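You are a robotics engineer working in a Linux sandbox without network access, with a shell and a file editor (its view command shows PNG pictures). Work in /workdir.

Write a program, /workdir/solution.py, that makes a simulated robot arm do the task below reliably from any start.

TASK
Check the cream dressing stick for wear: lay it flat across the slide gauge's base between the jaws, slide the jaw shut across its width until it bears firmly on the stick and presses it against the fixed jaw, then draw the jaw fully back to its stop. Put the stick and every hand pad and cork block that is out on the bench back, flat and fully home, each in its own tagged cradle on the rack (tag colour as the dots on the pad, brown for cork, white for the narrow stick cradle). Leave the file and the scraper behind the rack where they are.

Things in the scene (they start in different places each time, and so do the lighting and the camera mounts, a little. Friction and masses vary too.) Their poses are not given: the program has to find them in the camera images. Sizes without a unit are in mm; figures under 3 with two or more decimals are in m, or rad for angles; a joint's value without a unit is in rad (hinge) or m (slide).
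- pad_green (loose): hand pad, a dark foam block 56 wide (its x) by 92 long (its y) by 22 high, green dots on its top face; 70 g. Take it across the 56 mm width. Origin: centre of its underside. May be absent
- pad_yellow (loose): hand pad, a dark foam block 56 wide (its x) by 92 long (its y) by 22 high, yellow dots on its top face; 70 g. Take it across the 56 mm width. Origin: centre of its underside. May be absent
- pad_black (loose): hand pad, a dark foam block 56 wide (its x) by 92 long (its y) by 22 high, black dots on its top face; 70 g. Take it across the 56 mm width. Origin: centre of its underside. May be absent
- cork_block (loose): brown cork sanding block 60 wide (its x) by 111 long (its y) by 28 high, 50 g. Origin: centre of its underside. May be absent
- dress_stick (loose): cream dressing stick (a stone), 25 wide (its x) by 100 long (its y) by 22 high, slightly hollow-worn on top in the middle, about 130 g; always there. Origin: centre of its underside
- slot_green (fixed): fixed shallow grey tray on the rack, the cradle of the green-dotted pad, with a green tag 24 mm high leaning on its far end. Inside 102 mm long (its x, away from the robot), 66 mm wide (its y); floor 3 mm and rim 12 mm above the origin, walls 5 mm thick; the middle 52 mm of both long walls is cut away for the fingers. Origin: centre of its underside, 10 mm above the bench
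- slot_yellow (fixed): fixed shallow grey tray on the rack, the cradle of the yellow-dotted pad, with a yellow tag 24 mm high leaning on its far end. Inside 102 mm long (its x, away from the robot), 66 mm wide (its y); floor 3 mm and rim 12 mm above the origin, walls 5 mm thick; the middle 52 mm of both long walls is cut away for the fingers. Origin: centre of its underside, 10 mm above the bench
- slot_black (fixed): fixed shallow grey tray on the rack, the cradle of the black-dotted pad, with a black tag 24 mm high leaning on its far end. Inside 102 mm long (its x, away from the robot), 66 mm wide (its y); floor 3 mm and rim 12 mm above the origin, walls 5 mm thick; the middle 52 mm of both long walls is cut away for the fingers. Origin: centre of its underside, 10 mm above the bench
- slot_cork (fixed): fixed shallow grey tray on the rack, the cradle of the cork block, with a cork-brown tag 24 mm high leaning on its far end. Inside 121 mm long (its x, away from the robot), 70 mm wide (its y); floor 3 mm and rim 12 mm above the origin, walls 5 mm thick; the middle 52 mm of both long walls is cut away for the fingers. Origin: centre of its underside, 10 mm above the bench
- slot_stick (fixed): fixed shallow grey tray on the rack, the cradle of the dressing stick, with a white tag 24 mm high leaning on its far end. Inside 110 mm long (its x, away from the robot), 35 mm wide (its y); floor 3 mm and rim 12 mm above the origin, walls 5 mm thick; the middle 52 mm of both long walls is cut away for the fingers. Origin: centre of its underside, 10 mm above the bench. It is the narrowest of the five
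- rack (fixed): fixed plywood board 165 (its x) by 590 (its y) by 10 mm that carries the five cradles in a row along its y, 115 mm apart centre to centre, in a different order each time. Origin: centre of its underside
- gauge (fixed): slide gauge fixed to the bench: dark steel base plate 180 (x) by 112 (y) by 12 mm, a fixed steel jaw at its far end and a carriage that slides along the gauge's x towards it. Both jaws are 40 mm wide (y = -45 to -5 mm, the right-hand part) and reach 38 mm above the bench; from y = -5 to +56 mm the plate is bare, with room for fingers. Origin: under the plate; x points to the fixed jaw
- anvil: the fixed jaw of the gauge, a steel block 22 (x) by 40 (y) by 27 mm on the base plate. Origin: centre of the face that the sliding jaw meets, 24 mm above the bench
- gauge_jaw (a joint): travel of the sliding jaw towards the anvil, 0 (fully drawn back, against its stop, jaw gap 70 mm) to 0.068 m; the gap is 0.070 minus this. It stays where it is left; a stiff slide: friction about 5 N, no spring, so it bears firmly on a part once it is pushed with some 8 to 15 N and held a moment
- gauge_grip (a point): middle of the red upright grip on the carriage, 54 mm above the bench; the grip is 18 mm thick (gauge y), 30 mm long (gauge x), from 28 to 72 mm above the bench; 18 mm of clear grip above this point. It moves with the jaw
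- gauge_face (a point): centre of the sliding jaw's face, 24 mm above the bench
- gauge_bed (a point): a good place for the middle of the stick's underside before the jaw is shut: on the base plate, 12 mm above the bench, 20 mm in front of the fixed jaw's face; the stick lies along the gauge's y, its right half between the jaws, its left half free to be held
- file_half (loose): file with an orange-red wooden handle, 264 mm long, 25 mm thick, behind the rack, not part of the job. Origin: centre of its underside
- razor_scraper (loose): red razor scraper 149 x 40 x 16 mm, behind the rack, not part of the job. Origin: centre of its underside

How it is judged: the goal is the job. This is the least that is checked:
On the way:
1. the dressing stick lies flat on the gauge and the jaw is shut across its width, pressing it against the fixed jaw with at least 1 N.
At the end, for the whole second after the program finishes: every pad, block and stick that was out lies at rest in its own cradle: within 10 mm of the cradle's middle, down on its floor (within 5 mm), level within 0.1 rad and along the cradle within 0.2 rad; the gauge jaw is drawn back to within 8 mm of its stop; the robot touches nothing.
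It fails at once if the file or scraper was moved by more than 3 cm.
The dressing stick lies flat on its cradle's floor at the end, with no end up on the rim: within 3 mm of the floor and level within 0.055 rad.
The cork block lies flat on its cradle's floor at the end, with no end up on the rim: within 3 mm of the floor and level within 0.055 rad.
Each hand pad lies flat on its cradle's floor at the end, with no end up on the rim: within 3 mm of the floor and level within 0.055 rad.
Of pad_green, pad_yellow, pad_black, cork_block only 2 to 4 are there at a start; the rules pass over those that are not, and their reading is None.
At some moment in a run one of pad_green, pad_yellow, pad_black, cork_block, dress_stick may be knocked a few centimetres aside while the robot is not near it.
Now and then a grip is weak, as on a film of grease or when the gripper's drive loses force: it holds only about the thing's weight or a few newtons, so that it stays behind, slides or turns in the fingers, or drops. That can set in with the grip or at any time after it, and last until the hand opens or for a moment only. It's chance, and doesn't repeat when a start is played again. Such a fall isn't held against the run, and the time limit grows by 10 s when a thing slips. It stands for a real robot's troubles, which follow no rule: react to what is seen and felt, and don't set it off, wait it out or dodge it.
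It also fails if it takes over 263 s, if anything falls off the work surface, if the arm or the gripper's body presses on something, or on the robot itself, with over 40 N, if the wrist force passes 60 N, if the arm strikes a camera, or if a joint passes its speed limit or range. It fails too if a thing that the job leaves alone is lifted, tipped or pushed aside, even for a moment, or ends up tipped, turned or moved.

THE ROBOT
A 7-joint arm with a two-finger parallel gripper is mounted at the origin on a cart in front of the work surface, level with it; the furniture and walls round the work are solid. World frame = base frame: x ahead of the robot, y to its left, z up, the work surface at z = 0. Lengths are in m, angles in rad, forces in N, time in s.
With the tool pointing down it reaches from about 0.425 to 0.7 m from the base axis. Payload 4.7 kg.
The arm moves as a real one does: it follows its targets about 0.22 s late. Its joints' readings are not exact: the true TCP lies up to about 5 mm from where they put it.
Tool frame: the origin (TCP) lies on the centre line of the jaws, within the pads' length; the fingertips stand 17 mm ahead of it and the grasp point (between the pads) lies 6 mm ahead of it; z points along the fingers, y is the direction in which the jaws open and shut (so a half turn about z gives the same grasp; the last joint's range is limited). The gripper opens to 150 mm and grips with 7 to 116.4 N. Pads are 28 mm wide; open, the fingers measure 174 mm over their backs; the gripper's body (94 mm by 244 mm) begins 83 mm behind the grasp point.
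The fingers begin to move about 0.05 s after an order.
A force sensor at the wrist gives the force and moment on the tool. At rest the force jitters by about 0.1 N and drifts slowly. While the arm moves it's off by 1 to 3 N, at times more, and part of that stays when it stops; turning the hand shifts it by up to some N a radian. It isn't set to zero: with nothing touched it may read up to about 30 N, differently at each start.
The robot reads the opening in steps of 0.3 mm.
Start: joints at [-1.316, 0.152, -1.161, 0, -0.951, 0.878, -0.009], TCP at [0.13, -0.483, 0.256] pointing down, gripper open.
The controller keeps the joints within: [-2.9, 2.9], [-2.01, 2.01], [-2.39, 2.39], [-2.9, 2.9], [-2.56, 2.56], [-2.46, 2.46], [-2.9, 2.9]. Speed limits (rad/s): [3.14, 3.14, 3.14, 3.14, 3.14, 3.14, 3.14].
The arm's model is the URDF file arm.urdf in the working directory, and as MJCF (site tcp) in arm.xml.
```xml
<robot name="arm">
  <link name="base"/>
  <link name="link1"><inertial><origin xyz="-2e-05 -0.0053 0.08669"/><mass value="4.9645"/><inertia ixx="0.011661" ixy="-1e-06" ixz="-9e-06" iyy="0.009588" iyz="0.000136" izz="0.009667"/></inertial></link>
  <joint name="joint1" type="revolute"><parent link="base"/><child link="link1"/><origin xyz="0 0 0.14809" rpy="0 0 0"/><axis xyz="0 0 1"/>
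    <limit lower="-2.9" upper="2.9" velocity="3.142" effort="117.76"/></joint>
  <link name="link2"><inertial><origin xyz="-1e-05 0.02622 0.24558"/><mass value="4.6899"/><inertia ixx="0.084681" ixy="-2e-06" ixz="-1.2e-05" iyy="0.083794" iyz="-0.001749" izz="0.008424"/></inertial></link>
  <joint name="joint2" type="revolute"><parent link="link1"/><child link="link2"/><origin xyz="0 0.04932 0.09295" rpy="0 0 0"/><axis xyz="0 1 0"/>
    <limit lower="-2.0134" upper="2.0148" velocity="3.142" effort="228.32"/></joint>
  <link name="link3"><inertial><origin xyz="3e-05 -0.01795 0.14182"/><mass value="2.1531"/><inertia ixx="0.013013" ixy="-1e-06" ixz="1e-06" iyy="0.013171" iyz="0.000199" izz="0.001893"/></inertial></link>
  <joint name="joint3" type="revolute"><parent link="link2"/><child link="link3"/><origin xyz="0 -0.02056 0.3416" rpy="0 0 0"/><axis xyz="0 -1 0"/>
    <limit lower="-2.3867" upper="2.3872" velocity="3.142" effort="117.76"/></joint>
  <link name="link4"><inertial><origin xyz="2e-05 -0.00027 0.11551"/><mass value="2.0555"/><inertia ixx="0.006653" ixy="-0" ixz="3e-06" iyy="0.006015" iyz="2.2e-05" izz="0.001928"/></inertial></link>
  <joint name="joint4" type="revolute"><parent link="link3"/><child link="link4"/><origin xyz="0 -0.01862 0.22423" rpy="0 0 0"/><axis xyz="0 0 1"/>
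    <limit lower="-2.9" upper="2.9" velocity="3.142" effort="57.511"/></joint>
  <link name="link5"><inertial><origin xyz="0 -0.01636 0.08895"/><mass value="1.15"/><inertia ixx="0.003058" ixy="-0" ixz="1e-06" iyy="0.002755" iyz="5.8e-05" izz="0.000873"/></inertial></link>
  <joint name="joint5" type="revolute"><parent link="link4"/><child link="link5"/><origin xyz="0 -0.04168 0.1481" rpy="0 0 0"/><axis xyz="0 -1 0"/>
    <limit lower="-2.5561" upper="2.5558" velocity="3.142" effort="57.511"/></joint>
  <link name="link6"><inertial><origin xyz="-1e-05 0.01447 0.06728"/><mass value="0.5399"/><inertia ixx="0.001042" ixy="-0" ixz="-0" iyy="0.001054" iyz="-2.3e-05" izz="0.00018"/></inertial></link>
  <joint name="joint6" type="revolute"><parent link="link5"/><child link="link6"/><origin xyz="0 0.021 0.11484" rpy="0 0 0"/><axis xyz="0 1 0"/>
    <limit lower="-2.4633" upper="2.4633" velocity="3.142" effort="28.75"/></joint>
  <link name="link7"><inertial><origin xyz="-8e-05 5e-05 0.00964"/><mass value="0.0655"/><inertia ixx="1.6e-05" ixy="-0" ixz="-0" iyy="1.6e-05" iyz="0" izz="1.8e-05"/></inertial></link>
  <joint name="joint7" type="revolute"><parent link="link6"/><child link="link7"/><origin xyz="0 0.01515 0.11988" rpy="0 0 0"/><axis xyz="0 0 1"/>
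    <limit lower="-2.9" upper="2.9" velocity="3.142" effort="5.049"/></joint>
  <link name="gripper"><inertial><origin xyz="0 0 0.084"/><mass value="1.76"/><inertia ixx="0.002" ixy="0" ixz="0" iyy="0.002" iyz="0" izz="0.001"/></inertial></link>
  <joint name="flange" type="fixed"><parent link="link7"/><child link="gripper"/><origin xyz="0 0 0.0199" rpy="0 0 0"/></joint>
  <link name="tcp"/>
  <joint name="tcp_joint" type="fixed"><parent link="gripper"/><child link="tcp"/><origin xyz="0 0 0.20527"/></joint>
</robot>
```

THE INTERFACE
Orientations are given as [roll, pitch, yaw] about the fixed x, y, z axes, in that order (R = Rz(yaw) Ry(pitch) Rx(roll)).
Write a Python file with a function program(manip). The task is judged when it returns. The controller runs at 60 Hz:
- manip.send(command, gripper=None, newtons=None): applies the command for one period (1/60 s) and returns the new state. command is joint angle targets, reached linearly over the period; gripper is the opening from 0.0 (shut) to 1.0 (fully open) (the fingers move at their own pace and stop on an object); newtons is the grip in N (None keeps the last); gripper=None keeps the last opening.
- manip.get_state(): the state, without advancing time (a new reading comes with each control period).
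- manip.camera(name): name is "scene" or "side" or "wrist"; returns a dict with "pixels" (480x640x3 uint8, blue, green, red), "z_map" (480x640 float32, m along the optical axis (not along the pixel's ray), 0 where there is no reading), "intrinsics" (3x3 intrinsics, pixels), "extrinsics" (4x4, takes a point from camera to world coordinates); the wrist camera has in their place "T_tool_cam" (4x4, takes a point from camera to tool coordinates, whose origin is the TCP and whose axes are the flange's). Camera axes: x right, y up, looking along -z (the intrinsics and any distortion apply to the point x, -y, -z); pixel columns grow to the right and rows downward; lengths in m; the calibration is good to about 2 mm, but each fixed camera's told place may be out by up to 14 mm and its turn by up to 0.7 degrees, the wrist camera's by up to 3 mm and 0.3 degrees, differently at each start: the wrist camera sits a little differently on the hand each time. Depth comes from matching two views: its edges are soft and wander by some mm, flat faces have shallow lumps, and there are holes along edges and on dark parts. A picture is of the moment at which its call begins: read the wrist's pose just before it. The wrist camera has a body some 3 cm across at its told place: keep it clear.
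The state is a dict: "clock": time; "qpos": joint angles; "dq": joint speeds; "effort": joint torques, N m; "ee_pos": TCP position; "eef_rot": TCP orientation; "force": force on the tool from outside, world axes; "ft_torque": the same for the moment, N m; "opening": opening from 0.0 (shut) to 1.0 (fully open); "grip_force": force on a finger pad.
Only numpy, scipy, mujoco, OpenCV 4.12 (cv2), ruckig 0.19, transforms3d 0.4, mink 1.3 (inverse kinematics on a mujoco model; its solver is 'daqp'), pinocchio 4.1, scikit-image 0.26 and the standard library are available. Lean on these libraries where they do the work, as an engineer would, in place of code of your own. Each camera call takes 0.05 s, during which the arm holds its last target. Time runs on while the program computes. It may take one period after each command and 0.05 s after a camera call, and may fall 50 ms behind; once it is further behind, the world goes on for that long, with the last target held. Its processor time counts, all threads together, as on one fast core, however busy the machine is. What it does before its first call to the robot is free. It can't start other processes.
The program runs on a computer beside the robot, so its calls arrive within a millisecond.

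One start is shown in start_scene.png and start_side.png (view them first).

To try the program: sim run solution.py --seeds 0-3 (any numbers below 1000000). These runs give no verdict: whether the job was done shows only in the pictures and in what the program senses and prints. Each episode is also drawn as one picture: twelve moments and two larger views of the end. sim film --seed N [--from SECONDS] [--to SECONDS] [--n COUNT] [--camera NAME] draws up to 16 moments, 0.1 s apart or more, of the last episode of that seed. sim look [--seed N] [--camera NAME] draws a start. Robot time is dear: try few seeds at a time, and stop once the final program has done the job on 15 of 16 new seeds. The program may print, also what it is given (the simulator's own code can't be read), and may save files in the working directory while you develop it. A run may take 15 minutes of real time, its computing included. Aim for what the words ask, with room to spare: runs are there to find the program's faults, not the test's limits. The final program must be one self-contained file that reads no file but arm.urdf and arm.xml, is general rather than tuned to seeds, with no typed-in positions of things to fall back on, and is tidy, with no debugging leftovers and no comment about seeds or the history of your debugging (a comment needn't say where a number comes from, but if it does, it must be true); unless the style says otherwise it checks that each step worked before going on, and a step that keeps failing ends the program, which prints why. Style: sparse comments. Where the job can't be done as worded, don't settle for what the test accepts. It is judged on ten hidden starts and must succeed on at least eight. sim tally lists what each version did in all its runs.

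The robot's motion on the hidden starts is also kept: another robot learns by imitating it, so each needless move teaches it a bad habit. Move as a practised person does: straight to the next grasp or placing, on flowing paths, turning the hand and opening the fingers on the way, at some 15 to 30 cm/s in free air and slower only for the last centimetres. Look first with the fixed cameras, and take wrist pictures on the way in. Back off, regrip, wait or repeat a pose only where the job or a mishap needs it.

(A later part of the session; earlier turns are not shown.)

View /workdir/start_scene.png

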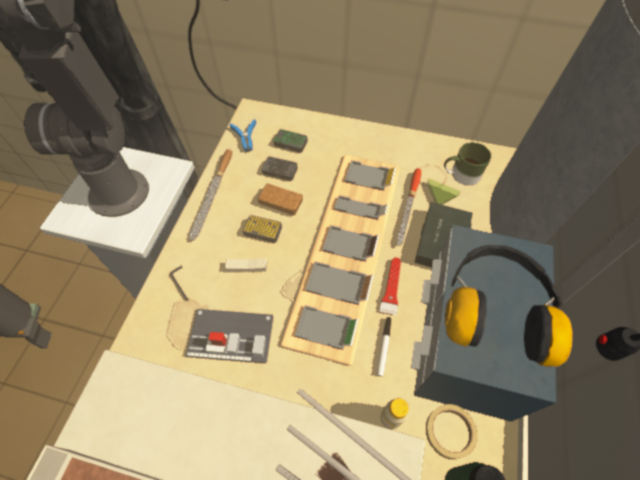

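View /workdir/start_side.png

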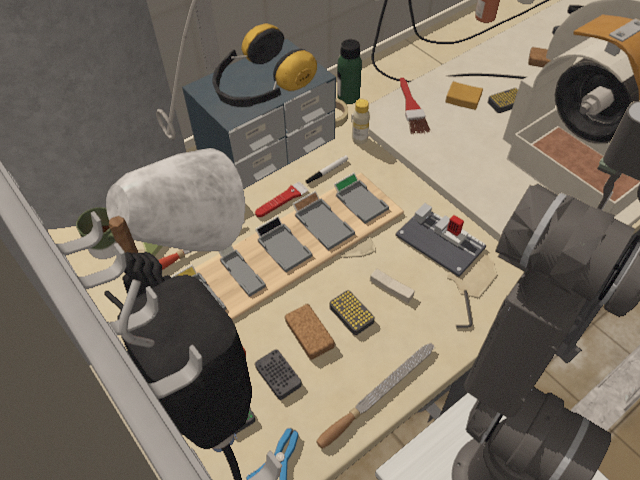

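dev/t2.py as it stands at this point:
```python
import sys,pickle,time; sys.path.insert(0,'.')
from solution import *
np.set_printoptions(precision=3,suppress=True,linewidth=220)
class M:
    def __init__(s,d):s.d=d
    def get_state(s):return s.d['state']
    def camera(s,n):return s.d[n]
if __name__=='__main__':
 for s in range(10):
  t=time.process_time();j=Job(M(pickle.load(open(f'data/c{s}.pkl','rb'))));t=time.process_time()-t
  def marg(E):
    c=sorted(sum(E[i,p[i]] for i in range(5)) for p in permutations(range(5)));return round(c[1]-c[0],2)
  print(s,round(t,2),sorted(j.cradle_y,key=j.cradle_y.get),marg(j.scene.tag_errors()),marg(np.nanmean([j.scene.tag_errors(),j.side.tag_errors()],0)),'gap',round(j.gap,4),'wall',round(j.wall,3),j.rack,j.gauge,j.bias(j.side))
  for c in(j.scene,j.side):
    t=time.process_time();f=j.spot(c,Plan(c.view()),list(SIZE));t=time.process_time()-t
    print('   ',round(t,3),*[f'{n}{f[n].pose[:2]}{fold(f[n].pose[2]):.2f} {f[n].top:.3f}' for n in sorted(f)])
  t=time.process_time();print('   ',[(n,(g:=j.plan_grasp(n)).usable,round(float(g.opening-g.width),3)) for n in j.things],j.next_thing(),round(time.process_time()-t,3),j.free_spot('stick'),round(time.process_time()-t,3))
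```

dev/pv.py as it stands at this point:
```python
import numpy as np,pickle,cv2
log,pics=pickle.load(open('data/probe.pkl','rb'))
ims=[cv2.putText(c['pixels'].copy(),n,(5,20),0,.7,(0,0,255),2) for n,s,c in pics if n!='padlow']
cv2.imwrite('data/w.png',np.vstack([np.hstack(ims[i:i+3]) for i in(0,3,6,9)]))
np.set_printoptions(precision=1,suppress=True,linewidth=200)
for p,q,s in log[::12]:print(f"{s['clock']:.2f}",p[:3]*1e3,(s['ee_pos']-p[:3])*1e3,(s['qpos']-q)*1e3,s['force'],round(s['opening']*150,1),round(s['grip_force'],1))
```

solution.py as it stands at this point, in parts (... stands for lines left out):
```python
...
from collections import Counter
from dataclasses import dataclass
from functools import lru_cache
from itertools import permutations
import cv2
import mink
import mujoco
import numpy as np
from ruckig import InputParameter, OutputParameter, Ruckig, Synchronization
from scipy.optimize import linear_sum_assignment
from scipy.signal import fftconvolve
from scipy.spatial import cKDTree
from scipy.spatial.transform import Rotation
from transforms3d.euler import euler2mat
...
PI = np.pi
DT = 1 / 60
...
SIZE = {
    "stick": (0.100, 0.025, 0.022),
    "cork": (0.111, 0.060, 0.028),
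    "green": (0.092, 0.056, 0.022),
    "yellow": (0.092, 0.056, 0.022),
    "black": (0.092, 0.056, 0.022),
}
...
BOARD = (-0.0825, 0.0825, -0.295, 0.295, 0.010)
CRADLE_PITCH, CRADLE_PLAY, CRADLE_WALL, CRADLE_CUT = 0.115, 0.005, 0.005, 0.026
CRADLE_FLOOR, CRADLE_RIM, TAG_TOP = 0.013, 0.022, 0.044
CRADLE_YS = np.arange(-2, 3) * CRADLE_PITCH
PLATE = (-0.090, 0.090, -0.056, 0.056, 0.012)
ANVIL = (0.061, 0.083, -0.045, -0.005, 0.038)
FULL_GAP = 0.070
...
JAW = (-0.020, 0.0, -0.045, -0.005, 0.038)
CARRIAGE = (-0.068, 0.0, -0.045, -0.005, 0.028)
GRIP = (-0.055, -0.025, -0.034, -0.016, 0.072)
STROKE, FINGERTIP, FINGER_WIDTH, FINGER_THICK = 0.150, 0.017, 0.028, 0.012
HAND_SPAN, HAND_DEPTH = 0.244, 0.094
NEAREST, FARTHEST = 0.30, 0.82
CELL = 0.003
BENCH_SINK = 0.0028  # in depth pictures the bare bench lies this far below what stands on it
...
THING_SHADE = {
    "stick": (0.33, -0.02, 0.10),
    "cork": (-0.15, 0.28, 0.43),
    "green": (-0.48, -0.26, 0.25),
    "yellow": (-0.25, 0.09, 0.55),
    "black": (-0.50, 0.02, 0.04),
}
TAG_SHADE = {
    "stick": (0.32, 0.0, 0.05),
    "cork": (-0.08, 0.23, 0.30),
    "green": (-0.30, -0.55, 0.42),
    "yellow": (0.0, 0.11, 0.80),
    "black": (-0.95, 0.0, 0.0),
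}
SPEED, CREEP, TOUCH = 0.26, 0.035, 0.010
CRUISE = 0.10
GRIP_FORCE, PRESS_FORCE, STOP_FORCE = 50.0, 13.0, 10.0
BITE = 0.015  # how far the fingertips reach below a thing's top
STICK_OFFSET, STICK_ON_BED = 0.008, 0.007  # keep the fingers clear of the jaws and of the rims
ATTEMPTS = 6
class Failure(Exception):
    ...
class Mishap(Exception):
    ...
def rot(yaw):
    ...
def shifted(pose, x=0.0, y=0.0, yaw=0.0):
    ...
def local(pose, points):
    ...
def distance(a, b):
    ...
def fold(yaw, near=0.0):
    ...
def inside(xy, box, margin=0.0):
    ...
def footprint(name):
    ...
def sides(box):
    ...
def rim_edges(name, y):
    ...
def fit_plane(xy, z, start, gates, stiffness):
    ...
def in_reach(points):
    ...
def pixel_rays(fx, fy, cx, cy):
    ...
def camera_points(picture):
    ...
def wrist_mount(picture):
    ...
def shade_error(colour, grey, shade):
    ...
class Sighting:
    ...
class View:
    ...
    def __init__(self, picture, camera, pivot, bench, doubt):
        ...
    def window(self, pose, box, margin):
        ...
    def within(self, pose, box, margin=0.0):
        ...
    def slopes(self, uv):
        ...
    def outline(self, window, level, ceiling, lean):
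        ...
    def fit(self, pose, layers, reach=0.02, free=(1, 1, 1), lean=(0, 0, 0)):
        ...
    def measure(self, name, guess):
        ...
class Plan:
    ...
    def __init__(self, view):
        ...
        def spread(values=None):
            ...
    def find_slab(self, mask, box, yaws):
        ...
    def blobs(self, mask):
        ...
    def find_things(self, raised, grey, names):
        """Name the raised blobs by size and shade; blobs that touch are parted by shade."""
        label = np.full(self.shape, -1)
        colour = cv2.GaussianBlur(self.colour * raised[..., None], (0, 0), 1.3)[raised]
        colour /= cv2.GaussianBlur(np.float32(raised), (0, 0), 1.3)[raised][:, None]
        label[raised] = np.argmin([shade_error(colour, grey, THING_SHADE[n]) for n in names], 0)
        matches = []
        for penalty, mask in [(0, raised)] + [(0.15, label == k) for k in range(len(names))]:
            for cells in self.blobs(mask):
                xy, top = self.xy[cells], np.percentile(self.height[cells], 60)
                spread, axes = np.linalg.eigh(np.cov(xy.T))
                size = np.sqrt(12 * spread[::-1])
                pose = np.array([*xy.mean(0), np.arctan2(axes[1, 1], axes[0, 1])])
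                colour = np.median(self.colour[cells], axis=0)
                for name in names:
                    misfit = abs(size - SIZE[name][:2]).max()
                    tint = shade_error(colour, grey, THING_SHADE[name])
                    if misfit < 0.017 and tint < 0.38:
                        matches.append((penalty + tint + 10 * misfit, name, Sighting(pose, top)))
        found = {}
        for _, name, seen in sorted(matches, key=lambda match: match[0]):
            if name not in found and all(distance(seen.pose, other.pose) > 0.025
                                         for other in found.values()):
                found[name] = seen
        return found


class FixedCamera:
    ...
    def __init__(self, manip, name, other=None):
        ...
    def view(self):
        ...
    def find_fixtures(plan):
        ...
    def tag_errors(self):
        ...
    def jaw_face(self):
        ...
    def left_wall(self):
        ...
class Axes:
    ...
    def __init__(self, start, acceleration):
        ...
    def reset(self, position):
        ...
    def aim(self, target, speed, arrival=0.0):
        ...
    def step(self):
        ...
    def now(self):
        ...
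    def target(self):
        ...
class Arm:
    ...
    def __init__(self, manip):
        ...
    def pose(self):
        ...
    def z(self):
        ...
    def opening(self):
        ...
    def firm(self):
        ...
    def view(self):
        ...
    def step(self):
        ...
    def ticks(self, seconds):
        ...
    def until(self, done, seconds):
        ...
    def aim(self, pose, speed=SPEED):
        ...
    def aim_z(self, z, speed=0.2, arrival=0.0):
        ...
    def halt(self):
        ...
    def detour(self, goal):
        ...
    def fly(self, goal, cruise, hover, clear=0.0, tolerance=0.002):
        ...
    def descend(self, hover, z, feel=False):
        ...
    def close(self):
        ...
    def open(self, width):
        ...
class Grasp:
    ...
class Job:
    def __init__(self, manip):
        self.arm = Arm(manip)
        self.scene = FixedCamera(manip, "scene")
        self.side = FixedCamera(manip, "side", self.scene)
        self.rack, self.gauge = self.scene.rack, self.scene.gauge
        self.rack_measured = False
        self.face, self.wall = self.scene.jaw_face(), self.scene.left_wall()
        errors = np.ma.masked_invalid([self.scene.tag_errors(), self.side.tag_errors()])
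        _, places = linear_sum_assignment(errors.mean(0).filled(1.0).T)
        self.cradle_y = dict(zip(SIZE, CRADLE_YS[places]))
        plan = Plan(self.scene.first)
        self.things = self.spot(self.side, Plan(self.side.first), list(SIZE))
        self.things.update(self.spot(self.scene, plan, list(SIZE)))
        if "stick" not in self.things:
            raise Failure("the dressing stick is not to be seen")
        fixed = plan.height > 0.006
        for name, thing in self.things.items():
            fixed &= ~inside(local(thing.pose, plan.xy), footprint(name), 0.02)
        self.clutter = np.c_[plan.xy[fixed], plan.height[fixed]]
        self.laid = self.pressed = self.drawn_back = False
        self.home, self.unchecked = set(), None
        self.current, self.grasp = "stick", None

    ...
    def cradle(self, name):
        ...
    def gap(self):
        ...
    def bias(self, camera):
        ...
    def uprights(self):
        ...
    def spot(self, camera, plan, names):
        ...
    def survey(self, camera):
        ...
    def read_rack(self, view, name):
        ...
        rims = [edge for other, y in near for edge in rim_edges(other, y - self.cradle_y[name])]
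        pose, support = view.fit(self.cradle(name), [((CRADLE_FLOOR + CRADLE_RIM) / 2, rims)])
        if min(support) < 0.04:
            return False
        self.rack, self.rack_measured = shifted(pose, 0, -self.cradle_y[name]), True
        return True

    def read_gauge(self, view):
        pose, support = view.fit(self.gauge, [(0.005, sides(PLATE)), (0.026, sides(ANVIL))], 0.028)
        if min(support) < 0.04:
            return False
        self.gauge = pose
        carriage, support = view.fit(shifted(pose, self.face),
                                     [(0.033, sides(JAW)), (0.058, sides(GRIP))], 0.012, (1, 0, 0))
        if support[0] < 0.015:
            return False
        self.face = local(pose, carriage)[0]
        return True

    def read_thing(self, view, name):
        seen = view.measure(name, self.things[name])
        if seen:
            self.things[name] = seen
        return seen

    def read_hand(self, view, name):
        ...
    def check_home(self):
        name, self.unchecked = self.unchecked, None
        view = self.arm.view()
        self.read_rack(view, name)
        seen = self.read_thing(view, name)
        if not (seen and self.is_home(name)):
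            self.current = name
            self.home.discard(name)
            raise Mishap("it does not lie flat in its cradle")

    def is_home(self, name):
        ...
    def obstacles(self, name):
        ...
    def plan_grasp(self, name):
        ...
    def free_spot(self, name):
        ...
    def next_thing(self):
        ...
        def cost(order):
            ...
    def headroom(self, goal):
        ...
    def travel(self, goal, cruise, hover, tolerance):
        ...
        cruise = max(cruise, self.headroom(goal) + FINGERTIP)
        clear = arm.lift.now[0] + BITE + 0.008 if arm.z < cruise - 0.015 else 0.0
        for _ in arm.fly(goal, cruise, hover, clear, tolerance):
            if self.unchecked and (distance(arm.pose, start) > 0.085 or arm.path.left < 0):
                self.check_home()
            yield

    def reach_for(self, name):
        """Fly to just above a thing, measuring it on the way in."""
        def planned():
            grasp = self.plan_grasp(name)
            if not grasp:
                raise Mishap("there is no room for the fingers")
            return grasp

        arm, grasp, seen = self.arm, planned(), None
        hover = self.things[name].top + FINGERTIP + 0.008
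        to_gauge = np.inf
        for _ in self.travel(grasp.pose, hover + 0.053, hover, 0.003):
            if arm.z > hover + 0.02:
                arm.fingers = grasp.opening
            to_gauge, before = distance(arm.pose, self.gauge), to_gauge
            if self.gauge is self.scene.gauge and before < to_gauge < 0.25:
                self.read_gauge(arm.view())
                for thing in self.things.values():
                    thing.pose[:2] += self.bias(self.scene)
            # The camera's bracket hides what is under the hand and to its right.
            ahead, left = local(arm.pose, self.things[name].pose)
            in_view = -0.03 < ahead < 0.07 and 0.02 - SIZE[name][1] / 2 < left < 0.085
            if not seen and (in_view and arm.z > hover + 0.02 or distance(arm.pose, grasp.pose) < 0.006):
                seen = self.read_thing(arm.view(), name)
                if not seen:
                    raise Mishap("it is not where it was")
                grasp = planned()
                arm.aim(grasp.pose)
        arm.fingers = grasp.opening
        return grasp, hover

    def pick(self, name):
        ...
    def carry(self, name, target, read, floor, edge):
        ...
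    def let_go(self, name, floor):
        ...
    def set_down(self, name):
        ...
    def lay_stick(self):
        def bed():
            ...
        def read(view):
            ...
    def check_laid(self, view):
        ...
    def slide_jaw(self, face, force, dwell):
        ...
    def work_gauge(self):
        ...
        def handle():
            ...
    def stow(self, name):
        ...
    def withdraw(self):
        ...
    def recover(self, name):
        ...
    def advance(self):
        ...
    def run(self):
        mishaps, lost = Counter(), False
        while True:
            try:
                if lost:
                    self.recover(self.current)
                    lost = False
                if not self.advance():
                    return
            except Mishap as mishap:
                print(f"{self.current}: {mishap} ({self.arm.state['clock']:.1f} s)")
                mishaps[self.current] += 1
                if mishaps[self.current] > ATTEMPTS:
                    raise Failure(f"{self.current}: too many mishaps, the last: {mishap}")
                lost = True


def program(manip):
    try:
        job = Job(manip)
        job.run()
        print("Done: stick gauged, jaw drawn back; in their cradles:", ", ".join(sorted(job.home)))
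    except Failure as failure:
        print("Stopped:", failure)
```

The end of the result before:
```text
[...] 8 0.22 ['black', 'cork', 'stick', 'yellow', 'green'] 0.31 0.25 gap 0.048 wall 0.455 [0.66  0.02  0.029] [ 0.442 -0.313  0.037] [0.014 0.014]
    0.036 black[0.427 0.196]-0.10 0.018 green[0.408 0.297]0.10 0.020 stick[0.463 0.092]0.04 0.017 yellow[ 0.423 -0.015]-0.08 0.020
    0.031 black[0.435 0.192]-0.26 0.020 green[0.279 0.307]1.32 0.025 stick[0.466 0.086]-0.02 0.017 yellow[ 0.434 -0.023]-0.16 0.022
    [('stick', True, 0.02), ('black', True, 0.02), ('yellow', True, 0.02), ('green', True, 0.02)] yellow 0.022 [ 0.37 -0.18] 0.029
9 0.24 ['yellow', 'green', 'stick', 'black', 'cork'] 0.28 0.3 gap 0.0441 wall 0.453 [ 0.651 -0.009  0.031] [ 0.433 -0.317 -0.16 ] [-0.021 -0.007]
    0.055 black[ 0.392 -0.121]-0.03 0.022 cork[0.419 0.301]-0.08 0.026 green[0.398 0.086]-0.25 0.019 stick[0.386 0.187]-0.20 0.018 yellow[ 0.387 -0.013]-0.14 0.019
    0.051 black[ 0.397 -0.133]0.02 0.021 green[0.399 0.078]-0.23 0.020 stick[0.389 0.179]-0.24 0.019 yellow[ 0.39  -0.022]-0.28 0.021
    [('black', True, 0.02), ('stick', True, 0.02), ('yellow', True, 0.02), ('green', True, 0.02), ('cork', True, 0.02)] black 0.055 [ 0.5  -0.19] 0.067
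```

```bash
cd /workdir; cat > dev/ed.py <<'E'
def edit(*pairs,f='/workdir/solution.py'):
    s=open(f).read()
    for a,b in zip(pairs[::2],pairs[1::2]):
        assert s.count(a)==1,(s.count(a),a)
        s=s.replace(a,b)
    open(f,'w').write(s)
E
PYTHONPATH=dev python3 - <<'E'
from ed import edit
edit('''        self.things = self.spot(self.side, Plan(self.side.first), list(SIZE))
        self.things.update(self.spot(self.scene, plan, list(SIZE)))
''','''        self.things = self.spot(self.scene, plan, list(SIZE))
''',
"if misfit < 0.017 and tint < 0.38:","if misfit < 0.017 and tint < 0.3 and len(xy) * CELL ** 2 > 0.85 * size.prod():",
'''        to_gauge = np.inf
''','',
'''            to_gauge, before = distance(arm.pose, self.gauge), to_gauge
            if self.gauge is self.scene.gauge and before < to_gauge < 0.25:
                self.read_gauge(arm.view())
                for thing in self.things.values():
                    thing.pose[:2] += self.bias(self.scene)
''','',
'''    def reach_for(self''','''    def set_out(self):
        """Start towards the stick, and measure the gauge in passing."""
        arm, nearest = self.arm, np.inf
        stick = self.things["stick"].pose
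        arm.fingers = SIZE["stick"][1] + 0.02
        for _ in arm.fly(np.array([*stick[:2], fold(stick[2], self.gauge[2] - PI / 4)]), CRUISE, CRUISE):
            nearest = min(nearest, distance(arm.pose, self.gauge))
            if distance(arm.pose, self.gauge) > nearest and nearest < 0.25:
                break
        self.read_gauge(arm.view())
        for thing in self.things.values():
            thing.pose[:2] += self.bias(self.scene)

    def reach_for(self''',
'''        mishaps, lost = Counter(), False
''','''        mishaps, lost = Counter(), False
        self.set_out()
''',
"    except Failure as failure:","    except (Failure, Mishap) as failure:")
E
cat > dev/hook.py <<'E'

import pickle as _pk, time as _t, traceback as _tb
_prog=program
def program(manip):
    np.set_printoptions(precision=4,suppress=True,linewidth=200)
    log=[];pics=[];ev=[];J=[]
    class M:
        def get_state(s):return manip.get_state()
        def send(s,q,g,n):
            g,n=_inject(J[0],manip.get_state(),g,n) if '_inject' in globals() else (g,n)
            st=manip.send(q,g,n);a=J[0].arm;log.append((np.r_[a.path.now,a.lift.now+a.floor],g,st));return st
        def camera(s,n):
            st=manip.get_state();c=manip.camera(n);pics.append((n,st,c));return c
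    def P(*a):ev.append(f"{manip.get_state()['clock']:6.2f} "+' '.join(f'{x:.4f}' if isinstance(x,(float,np.floating)) else str(x) for x in a))
    def wrap(cls,n,post):
        f=getattr(cls,n)
        def g(self,*a,**k):
            try:r=f(self,*a,**k)
            except Exception as e:P(n,'RAISED',e);raise
            P(n,*post(self,a,r));return r
        setattr(cls,n,g)
    wrap(Job,'read_gauge',lambda s,a,r:(r,s.gauge,'gap',s.gap,'bench',s.arm.bench))
    wrap(Job,'read_rack',lambda s,a,r:(r,a[1],s.cradle(a[1]),'floor',np.median(np.r_[a[0].within(s.rack,(-.03,.03,-.25,.25,.013))[1],0]),'bench',s.arm.bench))
    wrap(Job,'read_thing',lambda s,a,r:(a[1],r.pose,r.top,r.tilt) if r else (a[1],None))
    wrap(Job,'read_hand',lambda s,a,r:(s.grasp.offset,))
    wrap(Job,'is_home',lambda s,a,r:(a[0],r,(1e3*local(s.cradle(a[0]),s.things[a[0]].pose)).round(1),fold(s.things[a[0]].pose[2]-s.rack[2]),'dz',s.things[a[0]].top-.013-SIZE[a[0]][2],'tilt',s.things[a[0]].tilt))
    wrap(Job,'carry',lambda s,a,r:(a[0],'short',r,'err',s.arm.pose-s.arm.path.target))
    wrap(Job,'survey',lambda s,a,r:(a[0].name,sorted(r)))
    wrap(Job,'slide_jaw',lambda s,a,r:('gap',s.gap,s.slack_force-s.arm.state['force']))
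    wrap(Arm,'close',lambda s,a,r:(r,s.opening,s.pose,s.z))
    r0=Job.run
    def run(s):
        J.append(s);P('start',s.gauge,s.gap,{n:t.pose for n,t in s.things.items()});r0(s)
    Job.run=run
    try:_prog(M())
    except Exception:print(_tb.format_exc())
    M().camera('scene');M().camera('side')
    k=_t.time_ns();_pk.dump((log,pics,ev),open(f'/workdir/data/run_{k}.pkl','wb'));print('KEY',k)
E
cat > dev/go.sh <<'E'
cd /workdir; cat solution.py dev/hook.py $2 > dev/dbg.py; sim run dev/dbg.py --seeds $1 > o.txt; grep -v KEY o.txt
awk '/^seed [0-9]+:/{s=$2;gsub(":","",s)} /KEY/{system("mv data/run_"$2".pkl data/r"s".pkl")}' o.txt
E
cat > dev/ev.py <<'E'
import pickle,sys,numpy as np,cv2
log,pics,ev=pickle.load(open(f'/workdir/data/r{sys.argv[1]}.pkl','rb'))
np.set_printoptions(precision=1,suppress=True,linewidth=200)
if len(sys.argv)==2:print('\n'.join(ev))
else:
  a,b=map(float,sys.argv[2:4])
  if len(sys.argv)>4:
    for p,g,s in log[::int(sys.argv[4])]:
      if a<s['clock']<b:print(f"{s['clock']:.2f}",s['ee_pos']*1e3,(s['ee_pos']-p[[0,1,3]])*1e3,s['force']-log[0][2]['force'],round(s['opening']*150,1),round(s['grip_force'],1))
  else:
    ims=[cv2.putText(c['pixels'].copy(),f"{s['clock']:.2f}",(5,470),0,.8,(0,0,255),2) for n,s,c in pics if a<s['clock']<b][:16]
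    ims+=[ims[0]*0]*(-len(ims)%4)
    cv2.imwrite('/workdir/data/w.png',cv2.resize(np.vstack([np.hstack(ims[i:i+4]) for i in range(0,len(ims),4)]),None,fx=.7,fy=.7,interpolation=cv2.INTER_AREA))
E
OMP_NUM_THREADS=1 python3 dev/t2.py | grep -E '^    0' | sed 's/\[[^]]*\][-0-9. ]*/ /g' | paste - -; time bash dev/go.sh 1; python3 dev/ev.py 1
```

```text
    0.061 black cork stick yellow 	    0.035 black cork yellow 
    0.031 black green stick 	    0.032 black green 
    0.035 black cork green stick yellow 	    0.046 black cork stick yellow 
    0.035 cork green stick yellow 	    0.034 cork green stick 
    0.034 black cork green stick yellow 	    0.031 cork green stick yellow 
    0.033 black green stick 	    0.028 black stick 
    0.038 green stick yellow 	    0.036 green stick yellow 
    0.036 black stick yellow 	    0.035 black stick yellow 
    0.036 black green stick yellow 	    0.033 black stick yellow 
    0.047 black cork green stick yellow 	    0.038 black green stick yellow 
seed 1: ran (53.37 s, 0.13 s of it while the program computed)
  peaks (forces smoothed over 0.04 s; joint_speed as a share of its limit): {'wrist_N': 35.56, 'joint_speed': 0.27}
  printed:
    black: it is not where it was (32.8 s)
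    green: it is not where it was (42.4 s)
    Done: stick gauged, jaw drawn back; in their cradles: black, green, stick
seed 1 drawn, picture: /workdir/pics/film_12_1.png
1 run
  0.15 start [ 0.4453 -0.3349  0.1769] 0.0438 {'green': array([ 0.4436, -0.136 , -3.0784]), 'black': array([ 0.4026,  0.0817, -3.083 ]), 'stick': array([ 0.4007,  0.2926, -2.9913])}
  1.85 read_gauge True [ 0.4375 -0.3295  0.189 ] gap 0.0437 bench -0.0047
  3.73 read_thing stick [ 0.402   0.2926 -3.0135] 0.0198 0.0054
  5.52 close True 0.0248 [0.3943 0.2914 0.1287] 0.0223
  8.43 read_hand 0.0080
  8.43 read_gauge True [ 0.4379 -0.3314  0.1885] gap 0.0445 bench -0.0028
 10.75 carry stick short -0.0018 err [ 0.0003  0.0001 -0.0036]
 12.08 read_gauge False [ 0.4367 -0.3293  0.1909] gap 0.0445 bench -0.0040
 12.08 read_thing stick [ 0.4783 -0.3161 -1.3933] 0.0327 0.0528
 13.52 close True 0.0296 [ 0.4187 -0.3583 -1.38  ] 0.0695
 19.47 slide_jaw gap 0.0258 [ 13.6047  -5.4721 -29.2322]
 23.07 slide_jaw gap 0.0712 [ -8.2104  -4.8937 -13.3391]
 24.07 read_thing stick [ 0.4831 -0.3146 -1.3602] 0.0328 0.0458
 26.22 close True 0.0248 [ 0.48   -0.307  -1.3624] 0.0354
 29.07 read_hand 0.0080
 29.07 read_rack True stick [0.6429 0.2433 0.055 ] floor 0.0133 bench -0.0025
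 30.58 carry stick short 0.0029 err [-0.0001 -0.0002 -0.0016]
 30.80 survey scene ['black', 'green']
 32.00 read_rack True stick [0.643  0.2434 0.0558] floor 0.0126 bench -0.0024
 32.00 read_thing stick [0.6439 0.2436 0.0539] 0.0331 0.0067
 32.00 is_home stick True [1.  0.2] -0.0018 dz -0.0019 tilt 0.0067
 32.83 read_thing black None
 34.32 survey scene ['black', 'green']
 34.32 read_thing black [ 0.3977  0.0832 -3.11  ] 0.0206 0.0016
 34.32 read_rack False black [0.6558 0.0137 0.0558] floor 0.0000 bench -0.0033
 34.40 read_thing black [ 0.3977  0.0832 -3.1191] 0.0206 0.0041
 36.72 close True 0.0562 [0.3978 0.0833 0.0206] 0.0230
 38.33 read_hand 0
 38.33 read_rack True black [0.6545 0.0149 0.0551] floor 0.0121 bench -0.0018
 40.40 carry black short -0.0026 err [ 0.     -0.0001  0.0002]
 40.62 survey scene ['green']
 41.82 read_rack True black [0.6539 0.0149 0.0569] floor 0.0127 bench -0.0026
 41.82 read_thing black [0.6547 0.0153 0.0749] 0.0335 0.0047
 41.82 is_home black True [0.9 0.3] 0.0180 dz -0.0015 tilt 0.0047
 42.47 read_thing green None
 44.12 survey scene ['black', 'green']
 44.12 read_thing green [ 0.4371 -0.1327 -3.0962] 0.0214 0.0047
 44.12 read_rack False green [0.6473 0.1297 0.0569] floor 0.0000 bench -0.0039
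 44.20 read_thing green [ 0.4368 -0.1326 -3.1102] 0.0213 0.0062
 46.52 close True 0.0562 [ 0.437  -0.1323  0.0321] 0.0238
 48.37 read_hand 0
 48.37 read_rack True green [0.6484 0.1289 0.0562] floor 0.0132 bench -0.0022
 50.23 carry green short -0.0021 err [-0.0001  0.      0.0001]
 51.77 read_rack True green [0.6486 0.1287 0.0576] floor 0.0163 bench -0.0028
 51.77 read_thing green [0.6491 0.1288 0.0611] 0.0334 0.0066
 51.77 is_home green True [0.5 0.1] 0.0035 dz -0.0016 tilt 0.0066
 51.83 survey scene ['black', 'green', 'stick']

real	1m33.987s
user	0m0.062s
sys	0m0.018s
```

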